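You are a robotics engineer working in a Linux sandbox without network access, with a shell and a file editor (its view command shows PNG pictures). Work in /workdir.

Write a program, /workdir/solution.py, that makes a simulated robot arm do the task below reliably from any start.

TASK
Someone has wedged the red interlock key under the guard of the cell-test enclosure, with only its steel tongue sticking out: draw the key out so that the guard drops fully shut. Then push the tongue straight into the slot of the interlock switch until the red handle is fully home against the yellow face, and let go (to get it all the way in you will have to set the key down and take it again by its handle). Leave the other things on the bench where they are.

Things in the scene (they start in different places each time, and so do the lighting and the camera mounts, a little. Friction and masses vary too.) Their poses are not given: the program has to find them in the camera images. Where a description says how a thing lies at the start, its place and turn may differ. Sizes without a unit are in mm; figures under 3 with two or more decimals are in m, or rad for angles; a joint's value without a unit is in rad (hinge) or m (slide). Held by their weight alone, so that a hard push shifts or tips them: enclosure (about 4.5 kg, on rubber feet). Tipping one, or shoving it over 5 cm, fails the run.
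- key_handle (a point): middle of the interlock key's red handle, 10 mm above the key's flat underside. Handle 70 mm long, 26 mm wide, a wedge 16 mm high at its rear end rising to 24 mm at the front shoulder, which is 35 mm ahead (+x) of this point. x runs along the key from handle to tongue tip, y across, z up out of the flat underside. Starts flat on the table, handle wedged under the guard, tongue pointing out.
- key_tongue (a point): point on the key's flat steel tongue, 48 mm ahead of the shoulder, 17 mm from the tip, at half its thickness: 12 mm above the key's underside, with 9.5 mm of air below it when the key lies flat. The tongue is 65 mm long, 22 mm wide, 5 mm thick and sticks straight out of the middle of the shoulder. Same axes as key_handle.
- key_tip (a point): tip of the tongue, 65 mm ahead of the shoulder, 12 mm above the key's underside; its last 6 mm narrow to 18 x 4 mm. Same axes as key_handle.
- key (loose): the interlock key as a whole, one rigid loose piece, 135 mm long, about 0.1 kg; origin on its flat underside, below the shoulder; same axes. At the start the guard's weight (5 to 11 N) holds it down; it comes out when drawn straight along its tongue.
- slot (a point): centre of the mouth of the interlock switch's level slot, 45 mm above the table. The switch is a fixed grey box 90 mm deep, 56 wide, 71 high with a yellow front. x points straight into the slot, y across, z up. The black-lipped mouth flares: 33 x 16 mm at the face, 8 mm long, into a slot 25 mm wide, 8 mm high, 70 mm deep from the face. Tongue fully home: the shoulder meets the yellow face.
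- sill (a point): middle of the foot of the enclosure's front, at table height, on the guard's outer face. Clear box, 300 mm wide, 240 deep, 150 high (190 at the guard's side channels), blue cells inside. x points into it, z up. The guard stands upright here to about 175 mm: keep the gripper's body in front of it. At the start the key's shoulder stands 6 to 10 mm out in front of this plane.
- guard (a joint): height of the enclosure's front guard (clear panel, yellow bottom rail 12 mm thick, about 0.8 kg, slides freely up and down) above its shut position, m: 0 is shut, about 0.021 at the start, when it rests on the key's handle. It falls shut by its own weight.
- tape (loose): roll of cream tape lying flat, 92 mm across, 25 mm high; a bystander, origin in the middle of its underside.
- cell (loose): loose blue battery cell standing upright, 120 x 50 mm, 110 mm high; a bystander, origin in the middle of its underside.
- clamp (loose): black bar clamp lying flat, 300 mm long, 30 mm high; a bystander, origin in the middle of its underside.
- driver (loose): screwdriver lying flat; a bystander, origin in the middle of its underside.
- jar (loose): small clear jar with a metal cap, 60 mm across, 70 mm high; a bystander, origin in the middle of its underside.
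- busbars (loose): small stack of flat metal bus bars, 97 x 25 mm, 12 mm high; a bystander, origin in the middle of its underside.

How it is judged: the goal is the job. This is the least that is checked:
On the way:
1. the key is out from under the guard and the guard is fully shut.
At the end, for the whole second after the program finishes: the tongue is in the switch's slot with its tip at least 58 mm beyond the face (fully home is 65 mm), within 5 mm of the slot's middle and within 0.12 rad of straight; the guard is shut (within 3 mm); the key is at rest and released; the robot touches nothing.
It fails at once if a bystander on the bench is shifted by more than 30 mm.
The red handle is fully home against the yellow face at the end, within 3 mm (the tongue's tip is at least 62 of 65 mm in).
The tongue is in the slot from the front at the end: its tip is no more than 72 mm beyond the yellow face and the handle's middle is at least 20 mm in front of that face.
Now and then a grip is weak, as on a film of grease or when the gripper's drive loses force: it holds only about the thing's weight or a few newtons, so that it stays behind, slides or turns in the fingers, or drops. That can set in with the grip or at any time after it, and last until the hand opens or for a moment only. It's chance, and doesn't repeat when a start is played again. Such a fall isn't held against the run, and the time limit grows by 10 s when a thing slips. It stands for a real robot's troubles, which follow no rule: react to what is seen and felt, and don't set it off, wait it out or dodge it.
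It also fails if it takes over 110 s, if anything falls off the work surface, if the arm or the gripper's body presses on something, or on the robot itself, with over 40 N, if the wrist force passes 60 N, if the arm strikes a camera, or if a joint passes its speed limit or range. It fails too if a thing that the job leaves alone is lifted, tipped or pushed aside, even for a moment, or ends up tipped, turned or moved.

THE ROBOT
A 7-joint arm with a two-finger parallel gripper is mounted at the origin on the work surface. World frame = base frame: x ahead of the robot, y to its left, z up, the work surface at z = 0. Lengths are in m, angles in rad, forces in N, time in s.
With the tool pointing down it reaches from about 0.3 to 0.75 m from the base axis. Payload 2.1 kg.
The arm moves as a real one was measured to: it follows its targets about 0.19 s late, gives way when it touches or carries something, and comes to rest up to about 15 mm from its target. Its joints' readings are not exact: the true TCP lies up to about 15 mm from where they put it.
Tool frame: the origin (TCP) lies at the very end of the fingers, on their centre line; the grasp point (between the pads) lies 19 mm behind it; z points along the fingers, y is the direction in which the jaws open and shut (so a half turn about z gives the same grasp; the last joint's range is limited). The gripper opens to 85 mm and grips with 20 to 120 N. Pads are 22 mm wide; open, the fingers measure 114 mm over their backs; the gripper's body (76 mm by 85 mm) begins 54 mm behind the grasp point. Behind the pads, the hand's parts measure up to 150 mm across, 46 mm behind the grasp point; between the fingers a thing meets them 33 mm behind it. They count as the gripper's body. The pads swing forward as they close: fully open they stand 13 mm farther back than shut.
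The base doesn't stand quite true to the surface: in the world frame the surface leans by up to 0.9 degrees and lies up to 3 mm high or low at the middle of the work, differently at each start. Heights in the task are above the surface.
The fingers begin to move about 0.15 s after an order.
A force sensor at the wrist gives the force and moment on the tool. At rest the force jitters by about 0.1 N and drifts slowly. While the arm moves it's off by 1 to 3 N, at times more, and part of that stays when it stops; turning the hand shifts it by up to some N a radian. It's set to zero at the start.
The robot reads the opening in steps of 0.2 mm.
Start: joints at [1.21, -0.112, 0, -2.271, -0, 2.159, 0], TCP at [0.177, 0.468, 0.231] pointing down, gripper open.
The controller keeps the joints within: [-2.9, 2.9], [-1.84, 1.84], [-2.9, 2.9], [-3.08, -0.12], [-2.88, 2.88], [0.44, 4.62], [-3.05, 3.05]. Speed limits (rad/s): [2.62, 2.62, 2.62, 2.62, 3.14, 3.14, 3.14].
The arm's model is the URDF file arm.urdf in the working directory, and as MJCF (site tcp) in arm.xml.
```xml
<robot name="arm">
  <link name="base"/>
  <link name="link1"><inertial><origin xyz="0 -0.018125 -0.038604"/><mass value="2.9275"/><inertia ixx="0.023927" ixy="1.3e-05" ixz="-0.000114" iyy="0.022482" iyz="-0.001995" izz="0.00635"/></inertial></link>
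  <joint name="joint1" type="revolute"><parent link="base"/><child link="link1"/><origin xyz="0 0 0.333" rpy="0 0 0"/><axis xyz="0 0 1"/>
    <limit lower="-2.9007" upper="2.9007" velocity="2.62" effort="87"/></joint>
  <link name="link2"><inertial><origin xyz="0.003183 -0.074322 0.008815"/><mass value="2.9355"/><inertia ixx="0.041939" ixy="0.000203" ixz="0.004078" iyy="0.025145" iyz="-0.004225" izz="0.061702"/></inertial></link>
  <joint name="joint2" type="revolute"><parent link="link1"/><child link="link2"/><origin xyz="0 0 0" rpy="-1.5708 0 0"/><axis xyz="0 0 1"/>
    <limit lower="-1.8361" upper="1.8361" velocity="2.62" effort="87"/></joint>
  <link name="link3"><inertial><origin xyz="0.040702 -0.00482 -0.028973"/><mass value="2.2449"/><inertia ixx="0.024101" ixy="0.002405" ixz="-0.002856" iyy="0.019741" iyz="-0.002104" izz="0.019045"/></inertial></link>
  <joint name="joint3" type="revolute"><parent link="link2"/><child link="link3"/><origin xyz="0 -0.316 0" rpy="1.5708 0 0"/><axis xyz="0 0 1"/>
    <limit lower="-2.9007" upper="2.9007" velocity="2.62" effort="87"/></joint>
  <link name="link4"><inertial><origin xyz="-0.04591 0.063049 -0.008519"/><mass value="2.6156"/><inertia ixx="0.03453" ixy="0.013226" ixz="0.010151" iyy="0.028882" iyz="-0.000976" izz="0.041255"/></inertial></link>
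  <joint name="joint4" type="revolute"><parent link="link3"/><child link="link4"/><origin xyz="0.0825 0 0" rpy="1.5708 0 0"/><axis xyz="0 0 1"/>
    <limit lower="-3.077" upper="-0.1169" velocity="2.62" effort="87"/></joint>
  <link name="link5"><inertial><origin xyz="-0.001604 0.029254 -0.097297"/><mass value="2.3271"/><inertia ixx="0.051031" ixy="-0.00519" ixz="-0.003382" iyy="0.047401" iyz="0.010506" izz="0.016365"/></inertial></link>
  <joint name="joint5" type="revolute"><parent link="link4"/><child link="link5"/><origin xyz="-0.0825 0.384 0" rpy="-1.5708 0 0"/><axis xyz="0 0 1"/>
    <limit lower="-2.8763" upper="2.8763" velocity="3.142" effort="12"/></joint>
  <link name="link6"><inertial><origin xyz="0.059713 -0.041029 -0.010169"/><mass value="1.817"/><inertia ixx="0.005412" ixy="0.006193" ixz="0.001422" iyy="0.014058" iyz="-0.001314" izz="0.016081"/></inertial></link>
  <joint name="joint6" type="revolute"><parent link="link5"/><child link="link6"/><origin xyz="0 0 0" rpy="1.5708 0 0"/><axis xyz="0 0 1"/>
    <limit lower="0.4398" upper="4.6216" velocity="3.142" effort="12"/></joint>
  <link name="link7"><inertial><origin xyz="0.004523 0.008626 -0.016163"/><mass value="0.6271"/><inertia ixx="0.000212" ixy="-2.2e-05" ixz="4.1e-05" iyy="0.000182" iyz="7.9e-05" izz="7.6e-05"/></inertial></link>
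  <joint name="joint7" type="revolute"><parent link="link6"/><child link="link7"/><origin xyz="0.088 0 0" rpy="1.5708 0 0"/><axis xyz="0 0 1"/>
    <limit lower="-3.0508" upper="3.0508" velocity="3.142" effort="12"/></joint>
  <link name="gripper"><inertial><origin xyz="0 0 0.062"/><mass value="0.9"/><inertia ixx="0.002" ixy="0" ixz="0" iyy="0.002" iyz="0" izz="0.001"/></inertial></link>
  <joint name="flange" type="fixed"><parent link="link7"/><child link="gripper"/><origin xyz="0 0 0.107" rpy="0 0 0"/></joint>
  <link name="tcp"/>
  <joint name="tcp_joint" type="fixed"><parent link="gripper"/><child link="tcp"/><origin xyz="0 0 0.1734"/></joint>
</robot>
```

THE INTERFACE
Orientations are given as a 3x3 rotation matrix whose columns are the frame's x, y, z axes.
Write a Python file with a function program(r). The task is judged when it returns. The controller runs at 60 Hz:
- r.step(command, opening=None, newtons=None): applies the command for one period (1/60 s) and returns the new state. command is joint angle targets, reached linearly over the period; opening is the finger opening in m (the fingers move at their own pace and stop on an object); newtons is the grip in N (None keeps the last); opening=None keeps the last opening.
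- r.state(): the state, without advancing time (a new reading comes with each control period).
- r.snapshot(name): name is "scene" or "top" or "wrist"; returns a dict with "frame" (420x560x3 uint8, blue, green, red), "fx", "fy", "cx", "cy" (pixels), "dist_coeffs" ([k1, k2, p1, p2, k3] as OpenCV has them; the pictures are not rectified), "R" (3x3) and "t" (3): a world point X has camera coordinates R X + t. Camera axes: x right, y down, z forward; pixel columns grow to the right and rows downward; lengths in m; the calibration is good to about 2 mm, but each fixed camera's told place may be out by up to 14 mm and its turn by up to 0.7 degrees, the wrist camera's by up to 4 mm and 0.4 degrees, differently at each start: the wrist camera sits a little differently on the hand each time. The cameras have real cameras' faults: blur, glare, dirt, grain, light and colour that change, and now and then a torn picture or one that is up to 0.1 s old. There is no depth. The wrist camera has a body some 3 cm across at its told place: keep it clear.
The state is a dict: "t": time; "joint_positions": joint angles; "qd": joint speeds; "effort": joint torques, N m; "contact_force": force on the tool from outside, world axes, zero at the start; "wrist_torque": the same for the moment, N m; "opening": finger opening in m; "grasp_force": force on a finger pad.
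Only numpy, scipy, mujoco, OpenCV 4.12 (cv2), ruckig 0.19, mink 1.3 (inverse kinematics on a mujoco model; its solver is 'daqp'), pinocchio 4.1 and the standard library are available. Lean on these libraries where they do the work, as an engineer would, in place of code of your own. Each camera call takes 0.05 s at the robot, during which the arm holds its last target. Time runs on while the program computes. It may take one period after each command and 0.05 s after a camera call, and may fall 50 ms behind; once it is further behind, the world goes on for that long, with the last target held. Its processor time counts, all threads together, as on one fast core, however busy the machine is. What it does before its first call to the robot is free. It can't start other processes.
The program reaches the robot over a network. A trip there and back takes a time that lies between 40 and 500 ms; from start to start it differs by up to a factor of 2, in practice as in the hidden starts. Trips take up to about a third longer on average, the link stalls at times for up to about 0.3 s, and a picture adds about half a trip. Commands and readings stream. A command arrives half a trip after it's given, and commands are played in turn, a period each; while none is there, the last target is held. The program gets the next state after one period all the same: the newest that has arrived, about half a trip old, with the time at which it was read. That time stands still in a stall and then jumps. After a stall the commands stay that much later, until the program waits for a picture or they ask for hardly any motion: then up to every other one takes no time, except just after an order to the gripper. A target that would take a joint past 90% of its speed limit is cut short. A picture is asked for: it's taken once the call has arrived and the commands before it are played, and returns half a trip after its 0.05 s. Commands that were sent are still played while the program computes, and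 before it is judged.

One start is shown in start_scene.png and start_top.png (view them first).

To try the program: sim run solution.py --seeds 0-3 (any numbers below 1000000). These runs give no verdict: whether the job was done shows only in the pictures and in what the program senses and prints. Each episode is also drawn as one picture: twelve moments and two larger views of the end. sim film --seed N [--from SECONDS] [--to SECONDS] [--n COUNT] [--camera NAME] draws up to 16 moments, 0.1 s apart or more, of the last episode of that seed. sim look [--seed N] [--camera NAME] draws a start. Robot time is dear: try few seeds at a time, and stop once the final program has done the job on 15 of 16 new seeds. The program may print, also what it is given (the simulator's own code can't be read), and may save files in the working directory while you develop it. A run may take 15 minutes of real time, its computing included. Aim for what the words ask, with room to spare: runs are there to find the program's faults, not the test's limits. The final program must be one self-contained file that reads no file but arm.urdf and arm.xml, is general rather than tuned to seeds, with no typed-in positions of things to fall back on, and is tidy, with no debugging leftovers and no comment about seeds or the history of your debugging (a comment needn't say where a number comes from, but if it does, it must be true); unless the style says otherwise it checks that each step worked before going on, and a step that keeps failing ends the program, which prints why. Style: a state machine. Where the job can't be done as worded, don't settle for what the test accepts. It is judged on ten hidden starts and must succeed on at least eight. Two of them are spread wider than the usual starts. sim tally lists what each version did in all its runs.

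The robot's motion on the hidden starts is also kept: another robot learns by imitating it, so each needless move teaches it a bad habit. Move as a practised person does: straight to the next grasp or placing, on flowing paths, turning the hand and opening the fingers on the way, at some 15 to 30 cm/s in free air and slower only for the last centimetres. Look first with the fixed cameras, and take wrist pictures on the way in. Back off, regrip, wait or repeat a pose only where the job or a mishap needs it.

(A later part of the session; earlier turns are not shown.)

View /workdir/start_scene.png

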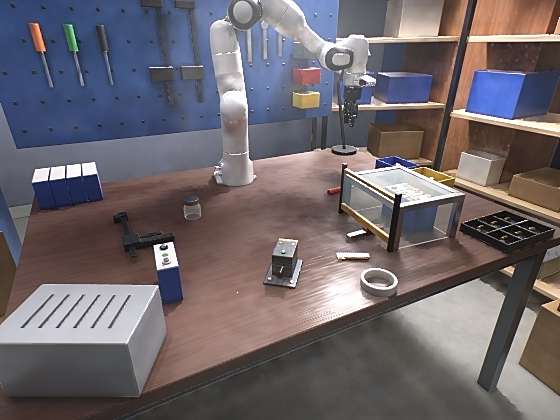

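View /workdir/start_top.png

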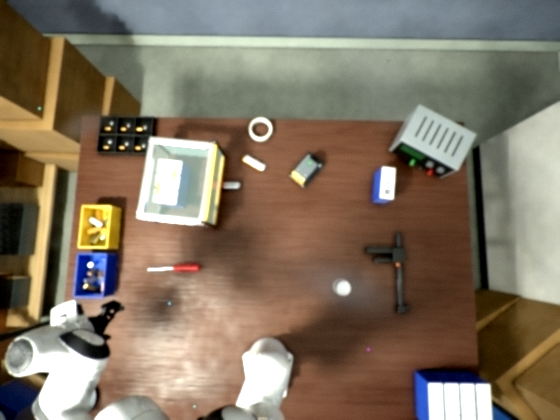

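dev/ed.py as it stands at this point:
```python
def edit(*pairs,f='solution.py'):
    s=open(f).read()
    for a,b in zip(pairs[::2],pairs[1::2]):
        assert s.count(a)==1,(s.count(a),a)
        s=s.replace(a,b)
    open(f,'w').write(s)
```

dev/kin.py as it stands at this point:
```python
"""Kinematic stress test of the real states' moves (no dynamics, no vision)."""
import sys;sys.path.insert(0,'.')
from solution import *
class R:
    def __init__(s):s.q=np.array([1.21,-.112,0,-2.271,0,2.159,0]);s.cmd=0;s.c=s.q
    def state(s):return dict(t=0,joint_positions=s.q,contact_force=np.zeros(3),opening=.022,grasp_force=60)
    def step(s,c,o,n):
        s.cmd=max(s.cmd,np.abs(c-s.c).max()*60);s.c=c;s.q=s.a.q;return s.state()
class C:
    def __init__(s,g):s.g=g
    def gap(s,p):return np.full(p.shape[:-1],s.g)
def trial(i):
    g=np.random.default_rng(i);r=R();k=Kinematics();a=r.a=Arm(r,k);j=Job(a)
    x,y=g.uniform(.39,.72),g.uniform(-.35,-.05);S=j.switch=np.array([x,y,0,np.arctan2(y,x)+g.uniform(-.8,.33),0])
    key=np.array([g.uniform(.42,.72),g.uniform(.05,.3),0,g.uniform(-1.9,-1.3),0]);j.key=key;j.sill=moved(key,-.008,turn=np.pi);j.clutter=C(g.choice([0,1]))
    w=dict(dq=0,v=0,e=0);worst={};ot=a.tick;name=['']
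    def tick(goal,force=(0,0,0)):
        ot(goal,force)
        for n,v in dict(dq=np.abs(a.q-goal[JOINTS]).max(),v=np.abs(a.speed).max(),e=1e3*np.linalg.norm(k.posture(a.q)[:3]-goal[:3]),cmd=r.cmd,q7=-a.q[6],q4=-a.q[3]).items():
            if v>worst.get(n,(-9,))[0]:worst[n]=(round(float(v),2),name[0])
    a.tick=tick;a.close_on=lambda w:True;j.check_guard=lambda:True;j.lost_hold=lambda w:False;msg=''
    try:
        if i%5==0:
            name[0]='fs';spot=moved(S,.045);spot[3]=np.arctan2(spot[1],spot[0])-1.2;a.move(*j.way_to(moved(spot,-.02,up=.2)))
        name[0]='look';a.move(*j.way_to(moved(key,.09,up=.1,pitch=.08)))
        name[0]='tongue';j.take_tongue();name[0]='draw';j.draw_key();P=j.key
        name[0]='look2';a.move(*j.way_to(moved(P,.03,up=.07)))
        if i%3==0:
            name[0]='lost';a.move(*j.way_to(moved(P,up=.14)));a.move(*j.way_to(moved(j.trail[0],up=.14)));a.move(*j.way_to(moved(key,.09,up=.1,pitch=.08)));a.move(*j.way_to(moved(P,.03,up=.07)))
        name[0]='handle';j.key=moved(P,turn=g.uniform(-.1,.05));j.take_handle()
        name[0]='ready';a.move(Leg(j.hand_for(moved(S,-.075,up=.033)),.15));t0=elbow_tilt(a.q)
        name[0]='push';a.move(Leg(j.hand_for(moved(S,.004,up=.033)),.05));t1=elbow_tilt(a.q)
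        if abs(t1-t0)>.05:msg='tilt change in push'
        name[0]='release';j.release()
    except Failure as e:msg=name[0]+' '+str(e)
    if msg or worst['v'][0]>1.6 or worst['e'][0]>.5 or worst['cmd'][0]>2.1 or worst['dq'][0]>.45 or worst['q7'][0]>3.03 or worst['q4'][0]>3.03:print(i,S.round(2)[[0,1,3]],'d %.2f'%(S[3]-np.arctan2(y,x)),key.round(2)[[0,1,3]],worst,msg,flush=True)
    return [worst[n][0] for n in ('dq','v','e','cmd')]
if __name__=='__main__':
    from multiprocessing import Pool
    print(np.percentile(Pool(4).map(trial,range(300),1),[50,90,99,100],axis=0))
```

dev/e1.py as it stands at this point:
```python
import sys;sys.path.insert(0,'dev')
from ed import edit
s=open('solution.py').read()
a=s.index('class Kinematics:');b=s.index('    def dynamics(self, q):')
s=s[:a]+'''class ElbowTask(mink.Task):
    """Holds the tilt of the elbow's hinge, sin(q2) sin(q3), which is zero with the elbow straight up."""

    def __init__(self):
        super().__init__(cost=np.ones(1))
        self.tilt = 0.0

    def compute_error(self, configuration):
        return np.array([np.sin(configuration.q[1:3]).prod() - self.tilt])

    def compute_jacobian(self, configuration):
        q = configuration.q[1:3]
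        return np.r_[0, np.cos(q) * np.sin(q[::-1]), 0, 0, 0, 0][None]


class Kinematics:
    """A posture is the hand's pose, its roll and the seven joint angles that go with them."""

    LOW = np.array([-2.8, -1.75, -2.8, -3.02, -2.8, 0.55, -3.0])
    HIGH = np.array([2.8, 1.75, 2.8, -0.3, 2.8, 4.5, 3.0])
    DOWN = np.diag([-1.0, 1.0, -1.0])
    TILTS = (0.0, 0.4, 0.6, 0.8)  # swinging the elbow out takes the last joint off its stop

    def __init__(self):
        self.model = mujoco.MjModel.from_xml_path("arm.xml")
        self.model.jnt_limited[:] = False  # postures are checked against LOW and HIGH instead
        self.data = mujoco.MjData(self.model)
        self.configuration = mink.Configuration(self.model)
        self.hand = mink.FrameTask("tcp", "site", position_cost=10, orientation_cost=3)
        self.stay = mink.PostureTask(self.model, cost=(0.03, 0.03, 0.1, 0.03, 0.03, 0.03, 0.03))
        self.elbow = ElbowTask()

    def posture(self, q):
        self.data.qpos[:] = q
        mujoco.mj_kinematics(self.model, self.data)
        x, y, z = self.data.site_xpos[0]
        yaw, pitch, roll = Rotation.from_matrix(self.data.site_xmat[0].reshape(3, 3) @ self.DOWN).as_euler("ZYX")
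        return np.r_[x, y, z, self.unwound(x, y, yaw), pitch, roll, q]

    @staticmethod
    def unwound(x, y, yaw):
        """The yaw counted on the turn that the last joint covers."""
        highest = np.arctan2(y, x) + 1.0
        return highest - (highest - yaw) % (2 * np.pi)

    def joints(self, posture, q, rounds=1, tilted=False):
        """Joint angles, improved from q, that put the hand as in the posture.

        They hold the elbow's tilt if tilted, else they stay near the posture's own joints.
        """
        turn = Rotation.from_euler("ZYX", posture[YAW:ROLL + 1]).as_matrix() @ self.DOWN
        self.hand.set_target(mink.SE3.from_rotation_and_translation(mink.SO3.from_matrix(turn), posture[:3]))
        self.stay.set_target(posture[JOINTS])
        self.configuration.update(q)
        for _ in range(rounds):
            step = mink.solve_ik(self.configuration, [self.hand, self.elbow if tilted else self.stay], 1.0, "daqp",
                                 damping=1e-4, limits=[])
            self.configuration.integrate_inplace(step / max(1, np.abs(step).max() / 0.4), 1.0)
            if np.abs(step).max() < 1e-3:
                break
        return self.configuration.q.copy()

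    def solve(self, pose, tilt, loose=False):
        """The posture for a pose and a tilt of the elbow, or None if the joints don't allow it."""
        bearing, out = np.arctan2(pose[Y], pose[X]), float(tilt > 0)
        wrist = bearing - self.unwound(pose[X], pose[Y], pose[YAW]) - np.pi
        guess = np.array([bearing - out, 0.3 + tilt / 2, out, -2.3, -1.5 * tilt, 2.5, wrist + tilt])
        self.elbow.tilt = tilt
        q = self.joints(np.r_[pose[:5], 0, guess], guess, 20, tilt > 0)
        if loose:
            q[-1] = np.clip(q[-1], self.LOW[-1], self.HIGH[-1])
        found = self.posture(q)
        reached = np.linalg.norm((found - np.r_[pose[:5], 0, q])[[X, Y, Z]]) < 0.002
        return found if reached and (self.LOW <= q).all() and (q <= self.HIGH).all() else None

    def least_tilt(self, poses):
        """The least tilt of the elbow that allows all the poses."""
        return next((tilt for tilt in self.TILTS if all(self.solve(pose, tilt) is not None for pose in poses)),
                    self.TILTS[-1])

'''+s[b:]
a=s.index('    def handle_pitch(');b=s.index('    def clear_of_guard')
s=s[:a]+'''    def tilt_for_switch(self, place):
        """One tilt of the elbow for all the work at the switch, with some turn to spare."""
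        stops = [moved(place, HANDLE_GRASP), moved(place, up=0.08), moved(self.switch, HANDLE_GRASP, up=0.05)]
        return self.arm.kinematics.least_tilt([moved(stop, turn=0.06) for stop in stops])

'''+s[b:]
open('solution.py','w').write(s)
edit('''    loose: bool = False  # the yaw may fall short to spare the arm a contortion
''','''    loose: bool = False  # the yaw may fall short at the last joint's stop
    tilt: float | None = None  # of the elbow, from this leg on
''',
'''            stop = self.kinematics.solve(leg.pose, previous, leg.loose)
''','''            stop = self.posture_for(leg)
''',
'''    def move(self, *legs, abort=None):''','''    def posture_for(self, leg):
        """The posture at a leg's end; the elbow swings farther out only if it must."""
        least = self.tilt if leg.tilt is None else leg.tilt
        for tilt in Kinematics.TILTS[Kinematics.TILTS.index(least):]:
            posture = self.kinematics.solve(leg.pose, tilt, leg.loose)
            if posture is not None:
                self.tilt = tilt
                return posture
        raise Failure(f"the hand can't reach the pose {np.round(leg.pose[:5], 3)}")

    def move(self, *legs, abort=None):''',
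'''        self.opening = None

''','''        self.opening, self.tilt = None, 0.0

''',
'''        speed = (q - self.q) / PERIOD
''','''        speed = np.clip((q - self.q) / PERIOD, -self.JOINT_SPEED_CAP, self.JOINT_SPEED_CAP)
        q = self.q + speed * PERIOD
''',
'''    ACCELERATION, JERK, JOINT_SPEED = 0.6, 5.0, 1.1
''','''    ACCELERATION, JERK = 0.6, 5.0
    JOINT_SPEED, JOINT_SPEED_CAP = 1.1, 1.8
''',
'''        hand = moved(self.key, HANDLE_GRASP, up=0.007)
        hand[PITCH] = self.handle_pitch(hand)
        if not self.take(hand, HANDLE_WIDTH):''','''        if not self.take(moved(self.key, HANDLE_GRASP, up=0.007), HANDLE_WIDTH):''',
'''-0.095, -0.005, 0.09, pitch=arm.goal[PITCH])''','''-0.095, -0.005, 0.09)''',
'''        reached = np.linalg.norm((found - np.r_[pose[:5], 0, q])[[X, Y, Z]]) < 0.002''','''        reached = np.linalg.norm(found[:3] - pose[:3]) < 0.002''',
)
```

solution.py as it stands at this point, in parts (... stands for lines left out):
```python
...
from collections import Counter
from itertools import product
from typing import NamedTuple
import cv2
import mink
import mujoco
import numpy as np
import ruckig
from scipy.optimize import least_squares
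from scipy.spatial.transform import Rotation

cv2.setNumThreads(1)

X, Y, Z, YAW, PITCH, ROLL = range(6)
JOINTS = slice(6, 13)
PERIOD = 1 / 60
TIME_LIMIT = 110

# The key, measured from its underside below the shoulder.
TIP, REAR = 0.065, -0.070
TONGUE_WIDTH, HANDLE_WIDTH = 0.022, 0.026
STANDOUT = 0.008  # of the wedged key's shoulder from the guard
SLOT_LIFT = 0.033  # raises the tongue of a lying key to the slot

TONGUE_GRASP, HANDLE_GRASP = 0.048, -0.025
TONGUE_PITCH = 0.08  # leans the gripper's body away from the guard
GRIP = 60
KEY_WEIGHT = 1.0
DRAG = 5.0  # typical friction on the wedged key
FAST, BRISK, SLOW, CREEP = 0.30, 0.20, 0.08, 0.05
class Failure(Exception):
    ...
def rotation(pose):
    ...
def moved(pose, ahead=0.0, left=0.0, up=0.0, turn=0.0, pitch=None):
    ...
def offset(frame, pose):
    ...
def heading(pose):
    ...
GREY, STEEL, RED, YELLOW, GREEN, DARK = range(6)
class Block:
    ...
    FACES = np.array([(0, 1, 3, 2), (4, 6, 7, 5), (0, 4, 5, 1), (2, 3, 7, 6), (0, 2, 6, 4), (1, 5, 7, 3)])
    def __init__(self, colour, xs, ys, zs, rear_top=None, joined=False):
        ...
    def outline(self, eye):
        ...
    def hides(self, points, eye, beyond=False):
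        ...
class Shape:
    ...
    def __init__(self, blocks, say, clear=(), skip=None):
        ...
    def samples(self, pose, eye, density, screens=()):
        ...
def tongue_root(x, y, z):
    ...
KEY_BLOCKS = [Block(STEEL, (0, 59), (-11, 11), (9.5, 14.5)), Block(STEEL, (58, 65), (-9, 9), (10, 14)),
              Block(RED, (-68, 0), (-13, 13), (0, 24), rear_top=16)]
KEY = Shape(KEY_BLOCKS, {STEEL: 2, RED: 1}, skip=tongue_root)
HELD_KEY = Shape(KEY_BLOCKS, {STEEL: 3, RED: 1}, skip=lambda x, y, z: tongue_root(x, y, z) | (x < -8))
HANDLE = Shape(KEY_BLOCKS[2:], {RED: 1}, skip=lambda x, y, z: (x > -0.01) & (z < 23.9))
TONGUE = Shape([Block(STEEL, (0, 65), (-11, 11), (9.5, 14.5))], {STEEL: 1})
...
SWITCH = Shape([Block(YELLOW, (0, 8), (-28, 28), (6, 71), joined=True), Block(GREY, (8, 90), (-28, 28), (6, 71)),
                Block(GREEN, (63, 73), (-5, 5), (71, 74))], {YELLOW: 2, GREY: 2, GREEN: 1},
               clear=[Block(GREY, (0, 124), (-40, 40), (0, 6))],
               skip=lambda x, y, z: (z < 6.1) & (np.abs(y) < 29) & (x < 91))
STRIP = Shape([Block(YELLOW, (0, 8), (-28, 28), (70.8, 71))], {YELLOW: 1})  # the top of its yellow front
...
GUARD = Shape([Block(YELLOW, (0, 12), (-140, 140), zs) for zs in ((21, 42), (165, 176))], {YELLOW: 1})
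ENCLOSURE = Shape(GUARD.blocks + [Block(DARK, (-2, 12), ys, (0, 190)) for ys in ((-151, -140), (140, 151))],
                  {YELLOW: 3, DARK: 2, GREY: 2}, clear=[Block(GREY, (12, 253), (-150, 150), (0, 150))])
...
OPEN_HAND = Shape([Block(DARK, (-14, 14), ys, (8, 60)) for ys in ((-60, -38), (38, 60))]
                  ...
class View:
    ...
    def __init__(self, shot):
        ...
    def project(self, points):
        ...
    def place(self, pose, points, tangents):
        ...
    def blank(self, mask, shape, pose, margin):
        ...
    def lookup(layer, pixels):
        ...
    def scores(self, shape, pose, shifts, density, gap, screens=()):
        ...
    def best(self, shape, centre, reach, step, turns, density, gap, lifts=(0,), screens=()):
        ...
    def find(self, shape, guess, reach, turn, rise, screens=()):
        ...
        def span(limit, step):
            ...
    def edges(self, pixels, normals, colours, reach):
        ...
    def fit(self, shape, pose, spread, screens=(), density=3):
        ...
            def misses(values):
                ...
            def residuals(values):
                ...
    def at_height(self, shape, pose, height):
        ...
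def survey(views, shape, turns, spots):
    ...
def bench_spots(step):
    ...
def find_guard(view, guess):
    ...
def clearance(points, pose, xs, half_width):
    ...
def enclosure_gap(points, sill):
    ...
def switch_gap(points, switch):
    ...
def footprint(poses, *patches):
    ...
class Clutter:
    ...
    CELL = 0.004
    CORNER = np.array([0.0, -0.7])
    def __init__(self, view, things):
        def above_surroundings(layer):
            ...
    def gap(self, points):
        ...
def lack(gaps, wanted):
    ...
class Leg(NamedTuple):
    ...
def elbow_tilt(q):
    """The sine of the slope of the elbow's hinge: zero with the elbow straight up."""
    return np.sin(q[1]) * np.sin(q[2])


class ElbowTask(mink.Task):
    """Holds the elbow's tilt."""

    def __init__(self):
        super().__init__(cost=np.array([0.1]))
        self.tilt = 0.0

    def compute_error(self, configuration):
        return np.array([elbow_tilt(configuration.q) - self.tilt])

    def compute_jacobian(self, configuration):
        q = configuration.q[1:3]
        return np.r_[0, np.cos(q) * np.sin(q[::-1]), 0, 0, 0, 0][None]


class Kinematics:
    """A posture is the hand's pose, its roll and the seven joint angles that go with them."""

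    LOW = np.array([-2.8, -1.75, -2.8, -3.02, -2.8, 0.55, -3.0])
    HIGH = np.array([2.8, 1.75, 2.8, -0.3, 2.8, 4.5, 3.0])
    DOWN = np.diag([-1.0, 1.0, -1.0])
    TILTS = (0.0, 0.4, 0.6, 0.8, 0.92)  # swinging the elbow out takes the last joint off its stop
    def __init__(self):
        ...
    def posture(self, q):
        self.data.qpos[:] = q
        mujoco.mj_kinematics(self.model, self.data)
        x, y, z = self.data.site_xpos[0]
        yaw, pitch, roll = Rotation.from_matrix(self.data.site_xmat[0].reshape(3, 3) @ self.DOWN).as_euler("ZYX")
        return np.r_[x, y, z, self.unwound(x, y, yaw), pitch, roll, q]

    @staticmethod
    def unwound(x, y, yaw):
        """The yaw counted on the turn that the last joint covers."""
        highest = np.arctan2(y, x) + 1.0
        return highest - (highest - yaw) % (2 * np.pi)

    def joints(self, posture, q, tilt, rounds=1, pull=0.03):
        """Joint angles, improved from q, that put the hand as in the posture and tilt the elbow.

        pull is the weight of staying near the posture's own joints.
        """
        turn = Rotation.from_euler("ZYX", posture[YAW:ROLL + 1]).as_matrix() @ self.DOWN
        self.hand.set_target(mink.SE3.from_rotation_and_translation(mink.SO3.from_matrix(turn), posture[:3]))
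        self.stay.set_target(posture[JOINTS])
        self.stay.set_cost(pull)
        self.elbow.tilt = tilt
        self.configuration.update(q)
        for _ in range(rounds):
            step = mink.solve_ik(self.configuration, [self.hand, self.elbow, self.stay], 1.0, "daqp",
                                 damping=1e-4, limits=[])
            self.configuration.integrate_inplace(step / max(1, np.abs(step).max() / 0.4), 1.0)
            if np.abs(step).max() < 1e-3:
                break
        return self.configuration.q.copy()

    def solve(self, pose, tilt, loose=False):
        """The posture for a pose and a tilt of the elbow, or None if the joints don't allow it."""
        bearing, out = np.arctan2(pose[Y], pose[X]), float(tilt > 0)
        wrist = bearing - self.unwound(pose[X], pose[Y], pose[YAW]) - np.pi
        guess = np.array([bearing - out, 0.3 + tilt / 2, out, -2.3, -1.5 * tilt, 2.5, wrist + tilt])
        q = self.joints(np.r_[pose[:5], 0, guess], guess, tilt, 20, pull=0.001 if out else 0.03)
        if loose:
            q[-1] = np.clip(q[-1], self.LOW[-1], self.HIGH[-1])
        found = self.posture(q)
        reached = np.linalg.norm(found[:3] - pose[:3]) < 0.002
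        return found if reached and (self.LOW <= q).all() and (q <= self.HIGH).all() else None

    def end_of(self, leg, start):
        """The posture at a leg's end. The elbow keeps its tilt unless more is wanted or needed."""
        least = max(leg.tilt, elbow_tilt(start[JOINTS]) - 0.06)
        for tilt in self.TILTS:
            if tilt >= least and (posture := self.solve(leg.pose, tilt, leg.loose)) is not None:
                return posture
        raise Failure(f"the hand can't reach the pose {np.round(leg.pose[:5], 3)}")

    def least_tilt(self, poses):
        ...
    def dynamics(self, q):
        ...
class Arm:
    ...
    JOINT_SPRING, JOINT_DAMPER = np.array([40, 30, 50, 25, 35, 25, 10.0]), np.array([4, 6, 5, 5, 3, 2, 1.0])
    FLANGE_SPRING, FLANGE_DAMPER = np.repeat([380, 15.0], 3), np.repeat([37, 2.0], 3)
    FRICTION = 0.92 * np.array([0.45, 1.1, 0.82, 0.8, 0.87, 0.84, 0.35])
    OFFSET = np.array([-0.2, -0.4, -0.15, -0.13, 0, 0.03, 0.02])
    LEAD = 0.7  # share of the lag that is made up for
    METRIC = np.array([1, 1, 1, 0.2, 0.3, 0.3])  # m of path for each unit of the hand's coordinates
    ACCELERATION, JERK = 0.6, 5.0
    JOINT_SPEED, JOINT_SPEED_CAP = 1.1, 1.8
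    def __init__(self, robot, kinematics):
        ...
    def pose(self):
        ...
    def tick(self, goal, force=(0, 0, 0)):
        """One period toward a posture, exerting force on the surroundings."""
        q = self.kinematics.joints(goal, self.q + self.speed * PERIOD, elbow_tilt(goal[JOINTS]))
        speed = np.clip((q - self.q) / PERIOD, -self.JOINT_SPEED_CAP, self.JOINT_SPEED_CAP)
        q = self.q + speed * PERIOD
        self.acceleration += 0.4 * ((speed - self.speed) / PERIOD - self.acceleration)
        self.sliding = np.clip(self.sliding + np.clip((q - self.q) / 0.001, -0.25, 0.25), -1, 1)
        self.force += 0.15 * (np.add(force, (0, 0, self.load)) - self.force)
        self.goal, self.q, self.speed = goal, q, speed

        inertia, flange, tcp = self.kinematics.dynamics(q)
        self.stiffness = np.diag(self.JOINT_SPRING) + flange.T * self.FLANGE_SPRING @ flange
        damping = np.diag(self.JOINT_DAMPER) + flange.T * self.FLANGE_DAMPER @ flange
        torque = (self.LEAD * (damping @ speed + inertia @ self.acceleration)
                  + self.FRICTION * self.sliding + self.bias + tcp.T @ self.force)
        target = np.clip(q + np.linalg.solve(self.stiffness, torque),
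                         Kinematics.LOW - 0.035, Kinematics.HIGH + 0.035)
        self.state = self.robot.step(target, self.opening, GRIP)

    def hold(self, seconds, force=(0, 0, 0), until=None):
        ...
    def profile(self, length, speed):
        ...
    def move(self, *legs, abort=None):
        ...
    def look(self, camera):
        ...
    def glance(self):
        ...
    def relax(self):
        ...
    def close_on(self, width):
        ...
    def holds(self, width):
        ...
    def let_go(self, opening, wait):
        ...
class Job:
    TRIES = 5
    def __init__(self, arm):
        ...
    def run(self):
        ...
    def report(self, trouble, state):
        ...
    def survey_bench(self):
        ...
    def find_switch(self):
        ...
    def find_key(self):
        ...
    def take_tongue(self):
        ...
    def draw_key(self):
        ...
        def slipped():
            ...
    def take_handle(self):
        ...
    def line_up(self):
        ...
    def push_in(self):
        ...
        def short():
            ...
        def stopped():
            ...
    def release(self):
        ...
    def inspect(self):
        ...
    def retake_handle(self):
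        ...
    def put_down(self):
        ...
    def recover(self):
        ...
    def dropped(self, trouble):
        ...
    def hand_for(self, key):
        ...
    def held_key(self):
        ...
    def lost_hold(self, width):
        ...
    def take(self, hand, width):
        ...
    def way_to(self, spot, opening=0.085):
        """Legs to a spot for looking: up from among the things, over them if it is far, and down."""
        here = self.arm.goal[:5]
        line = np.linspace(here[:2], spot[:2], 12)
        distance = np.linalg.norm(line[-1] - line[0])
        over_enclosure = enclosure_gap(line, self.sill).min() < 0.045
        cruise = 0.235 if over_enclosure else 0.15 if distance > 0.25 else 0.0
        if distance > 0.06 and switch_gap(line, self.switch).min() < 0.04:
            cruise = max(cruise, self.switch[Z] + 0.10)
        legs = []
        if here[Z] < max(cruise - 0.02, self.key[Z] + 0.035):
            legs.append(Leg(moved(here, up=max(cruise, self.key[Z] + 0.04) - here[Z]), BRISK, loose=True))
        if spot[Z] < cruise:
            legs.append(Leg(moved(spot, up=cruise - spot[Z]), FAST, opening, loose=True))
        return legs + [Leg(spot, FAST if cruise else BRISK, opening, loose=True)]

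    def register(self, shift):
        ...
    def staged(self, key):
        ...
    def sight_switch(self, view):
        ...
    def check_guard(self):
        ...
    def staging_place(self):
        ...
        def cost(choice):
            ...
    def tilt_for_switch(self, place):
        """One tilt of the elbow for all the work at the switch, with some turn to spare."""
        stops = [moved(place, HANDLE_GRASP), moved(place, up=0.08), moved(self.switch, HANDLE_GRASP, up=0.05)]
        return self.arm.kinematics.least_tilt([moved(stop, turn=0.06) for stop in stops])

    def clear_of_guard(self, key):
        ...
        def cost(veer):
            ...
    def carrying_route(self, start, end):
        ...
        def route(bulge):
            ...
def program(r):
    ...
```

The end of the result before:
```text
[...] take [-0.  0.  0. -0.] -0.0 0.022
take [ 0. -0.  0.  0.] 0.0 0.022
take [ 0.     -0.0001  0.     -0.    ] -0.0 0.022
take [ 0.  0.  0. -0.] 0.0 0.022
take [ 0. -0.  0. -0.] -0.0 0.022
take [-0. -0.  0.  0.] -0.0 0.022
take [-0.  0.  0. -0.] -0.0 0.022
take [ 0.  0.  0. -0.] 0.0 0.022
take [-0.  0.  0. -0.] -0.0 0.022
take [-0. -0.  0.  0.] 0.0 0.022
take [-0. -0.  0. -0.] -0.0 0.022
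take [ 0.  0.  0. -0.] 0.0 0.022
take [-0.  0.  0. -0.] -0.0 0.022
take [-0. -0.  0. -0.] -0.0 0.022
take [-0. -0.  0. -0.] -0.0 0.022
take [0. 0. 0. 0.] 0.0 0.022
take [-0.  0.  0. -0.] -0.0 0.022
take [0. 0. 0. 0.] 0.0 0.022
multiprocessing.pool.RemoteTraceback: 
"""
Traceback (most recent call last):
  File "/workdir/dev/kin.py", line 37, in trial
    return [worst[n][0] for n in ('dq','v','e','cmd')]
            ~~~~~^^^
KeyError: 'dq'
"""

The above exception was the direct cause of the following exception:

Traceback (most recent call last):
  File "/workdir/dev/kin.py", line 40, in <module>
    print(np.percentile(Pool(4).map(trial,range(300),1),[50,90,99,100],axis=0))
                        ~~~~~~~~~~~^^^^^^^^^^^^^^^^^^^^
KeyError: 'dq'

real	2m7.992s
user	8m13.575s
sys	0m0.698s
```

```bash
cd /workdir && python - <<'EOF'
import sys;sys.path.insert(0,'dev')
from ed import edit
edit('''    def joints(self, posture, q, tilt, rounds=1, pull=0.03):
        """Joint angles, improved from q, that put the hand as in the posture and tilt the elbow.

        pull is the weight of staying near the posture's own joints.
''','''    def joints(self, posture, q, tilt, rounds=1, pull=0.03, damping=0.01):
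        """Joint angles, improved from q, that put the hand as in the posture and tilt the elbow.

        pull weighs staying near the posture's own joints, damping staying near q.
''',
'damping=1e-4, limits=[])','damping=damping, limits=[])',
'''    def solve(self, pose, tilt, loose=False):
        """The posture for a pose and a tilt of the elbow, or None if the joints don't allow it."""''',
'''    def solve(self, pose, tilt, loose=False, backward=False):
        """The posture for a pose and a tilt of the elbow, or None if the joints don't allow it.

        The shoulder reaches a tilted posture in two ways; backward picks the one with q2 below zero.
        """''',
'''pull=0.001 if out else 0.03)
''','''pull=0.001 if out else 0.03, damping=1e-4)
        if out and backward:
            q[:3] = q[0] + np.pi, -q[1], q[2] - np.pi
''',
'''        for tilt in self.TILTS:
            if tilt >= least and (posture := self.solve(leg.pose, tilt, leg.loose)) is not None:
''','''        backward = start[JOINTS][1] < -0.04
        for tilt in self.TILTS:
            if tilt >= least and (posture := self.solve(leg.pose, tilt, leg.loose, backward)) is not None:
''',
'joints(goal, self.q + self.speed * PERIOD,','joints(goal, self.q + (goal - self.goal)[JOINTS],',
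'stops = [moved(place, HANDLE_GRASP), ','stops = [moved(place, HANDLE_GRASP - 0.02), ',
'with some turn to spare','with some room to spare',
'''        here = self.arm.goal[:5]
''','''        here = self.arm.goal[:5]
        spot[:2] *= min(1, REACH / np.hypot(spot[X], spot[Y]))
''',
'''TIME_LIMIT = 110
''','''TIME_LIMIT = 110
REACH = 0.75
''')
edit("def trial(i):\n","import solution;solution.print=lambda *a:None\ndef trial(i):\n","worst['dq'][0]>.45 or ","","    return [worst[n][0] for","    return [worst.get(n,[0])[0] for","j.check_guard=","j.tilt_for_switch=(lambda p:0) if i%4==1 else j.tilt_for_switch;j.check_guard=","print(i,S","print(i,'unplanned'*(i%4==1),S",f='dev/kin.py')
EOF
time OMP_NUM_THREADS=1 python dev/kin.py | cut -c1-260
```

```text
33 unplanned [ 0.54 -0.18 -0.1 ] d 0.23 [ 0.5   0.2  -1.68] {'dq': (0.21, 'look'), 'v': (1.37, 'handle'), 'e': (0.04, 'handle'), 'cmd': (1.47, 'release'), 'q7': (3.04, 'handle'), 'q4': (2.55, 'handle')} 
61 unplanned [ 0.51 -0.12 -0.27] d -0.04 [ 0.63  0.16 -1.3 ] {'dq': (0.36, 'look'), 'v': (1.8, 'handle'), 'e': (3.25, 'handle'), 'cmd': (4.05, 'release'), 'q7': (3.0, 'handle'), 'q4': (2.68, 'handle')} 
205 unplanned [ 0.69 -0.28 -0.26] d 0.13 [ 0.48  0.15 -1.82] {'dq': (0.75, 'fs'), 'v': (1.27, 'fs'), 'e': (0.04, 'fs'), 'cmd': (1.66, 'release'), 'q7': (3.0, 'look2'), 'q4': (2.59, 'draw')} tilt change in push
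209 unplanned [ 0.48 -0.17 -0.37] d -0.02 [ 0.42  0.08 -1.46] {'dq': (0.52, 'handle'), 'v': (1.8, 'handle'), 'e': (16.35, 'handle'), 'cmd': (11.29, 'handle'), 'q7': (3.03, 'handle'), 'q4': (2.74, 'handle')} 
215  [ 0.69 -0.34 -0.13] d 0.32 [ 0.68  0.18 -1.85] {'dq': (0.77, 'fs'), 'v': (1.23, 'fs'), 'e': (0.04, 'fs'), 'cmd': (1.38, 'ready'), 'q7': (2.99, 'look2'), 'q4': (2.58, 'fs')} push the hand can't reach the pose [ 0.67  -0.334  0.04  -0.129 -0.   ]
241 unplanned [ 0.46 -0.24 -0.45] d 0.03 [ 0.55  0.11 -1.59] {'dq': (0.4, 'handle'), 'v': (1.8, 'handle'), 'e': (7.2, 'handle'), 'cmd': (8.83, 'handle'), 'q7': (3.02, 'handle'), 'q4': (2.7, 'handle')} 
242  [ 0.42 -0.09 -0.54] d -0.33 [ 0.46  0.23 -1.71] {'dq': (0.87, 'draw'), 'v': (1.8, 'draw'), 'e': (7.75, 'draw'), 'cmd': (20.33, 'release'), 'q7': (2.88, 'draw'), 'q4': (2.94, 'handle')} 
261 unplanned [ 0.5  -0.18 -0.14] d 0.20 [ 0.47  0.24 -1.44] {'dq': (0.28, 'handle'), 'v': (1.69, 'handle'), 'e': (0.12, 'handle'), 'cmd': (1.88, 'release'), 'q7': (3.09, 'handle'), 'q4': (2.65, 'handle')} 
285 unplanned [ 0.4  -0.28 -0.32] d 0.29 [ 0.43  0.13 -1.35] {'dq': (1.03, 'handle'), 'v': (1.8, 'handle'), 'e': (4.79, 'handle'), 'cmd': (14.58, 'handle'), 'q7': (3.63, 'handle'), 'q4': (2.83, 'handle')} 
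[[3.1000e-01 1.0000e+00 2.0000e-02 1.4800e+00]
 [5.4100e-01 1.2600e+00 4.0000e-02 1.5600e+00]
 [8.1020e-01 1.8000e+00 4.8141e+00 8.8546e+00]
 [1.0300e+00 1.8000e+00 1.6350e+01 2.0330e+01]]

real	2m1.338s
user	7m46.949s
sys	0m0.673s
```

```bash
cd /workdir && cp solution.py dev/v6.py && python - <<'EOF'
import sys;sys.path.insert(0,'dev')
from ed import edit
edit('''X, Y, Z, YAW, PITCH, ROLL = range(6)
JOINTS = slice(6, 13)''','''X, Y, Z, YAW, PITCH, ROLL, TILT = range(7)
JOINTS = slice(7, 14)''',
"the hand's pose, its roll and the seven","the hand's pose, its roll, the elbow's tilt and the seven",
'pitch, roll, q]','pitch, roll, elbow_tilt(q), q]',
'def joints(self, posture, q, tilt, rounds','def joints(self, posture, q, rounds',
'that put the hand as in the posture and tilt the elbow.','that put the hand and the elbow as in the posture.',
'        self.elbow.tilt = tilt\n','        self.elbow.tilt = posture[TILT]\n',
'np.r_[pose[:5], 0, guess], guess, tilt, 20','np.r_[pose[:5], 0, tilt, guess], guess, 20',
'elbow_tilt(start[JOINTS]) - 0.06','start[TILT] - 0.06',
', elbow_tilt(goal[JOINTS]))',')')
EOF
time OMP_NUM_THREADS=1 python dev/kin.py | cut -c1-260
```

```text
61 unplanned [ 0.51 -0.12 -0.27] d -0.04 [ 0.63  0.16 -1.3 ] {'dq': (0.36, 'look'), 'v': (1.8, 'handle'), 'e': (4.25, 'handle'), 'cmd': (5.24, 'release'), 'q7': (3.0, 'handle'), 'q4': (2.68, 'handle')} 
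205 unplanned [ 0.69 -0.28 -0.26] d 0.13 [ 0.48  0.15 -1.82] {'dq': (0.75, 'fs'), 'v': (1.27, 'fs'), 'e': (0.04, 'fs'), 'cmd': (1.67, 'release'), 'q7': (3.0, 'look2'), 'q4': (2.59, 'draw')} tilt change in push
209 unplanned [ 0.48 -0.17 -0.37] d -0.02 [ 0.42  0.08 -1.46] {'dq': (0.52, 'handle'), 'v': (1.8, 'handle'), 'e': (17.54, 'handle'), 'cmd': (17.49, 'handle'), 'q7': (3.03, 'handle'), 'q4': (2.74, 'handle')} 
215  [ 0.69 -0.34 -0.13] d 0.32 [ 0.68  0.18 -1.85] {'dq': (0.77, 'fs'), 'v': (1.23, 'fs'), 'e': (0.04, 'fs'), 'cmd': (1.38, 'ready'), 'q7': (2.99, 'look2'), 'q4': (2.58, 'fs')} push the hand can't reach the pose [ 0.67  -0.334  0.04  -0.129 -0.   ]
241 unplanned [ 0.46 -0.24 -0.45] d 0.03 [ 0.55  0.11 -1.59] {'dq': (0.39, 'handle'), 'v': (1.8, 'handle'), 'e': (8.38, 'handle'), 'cmd': (10.16, 'release'), 'q7': (3.02, 'handle'), 'q4': (2.7, 'handle')} 
242  [ 0.42 -0.09 -0.54] d -0.33 [ 0.46  0.23 -1.71] {'dq': (0.87, 'draw'), 'v': (1.8, 'draw'), 'e': (7.37, 'draw'), 'cmd': (19.42, 'draw'), 'q7': (2.88, 'draw'), 'q4': (2.94, 'handle')} 
261 unplanned [ 0.5  -0.18 -0.14] d 0.20 [ 0.47  0.24 -1.44] {'dq': (0.27, 'handle'), 'v': (1.72, 'handle'), 'e': (0.13, 'handle'), 'cmd': (1.91, 'release'), 'q7': (3.09, 'handle'), 'q4': (2.65, 'handle')} 
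285 unplanned [ 0.4  -0.28 -0.32] d 0.29 [ 0.43  0.13 -1.35] {'dq': (1.03, 'handle'), 'v': (1.8, 'handle'), 'e': (4.7, 'handle'), 'cmd': (14.31, 'handle'), 'q7': (3.63, 'handle'), 'q4': (2.83, 'handle')} 
[[ 0.31    1.02    0.02    1.48  ]
 [ 0.541   1.271   0.04    1.56  ]
 [ 0.8102  1.8     4.7267 10.2015]
 [ 1.03    1.8    17.54   19.42  ]]

real	2m6.238s
user	8m5.763s
sys	0m0.683s
```

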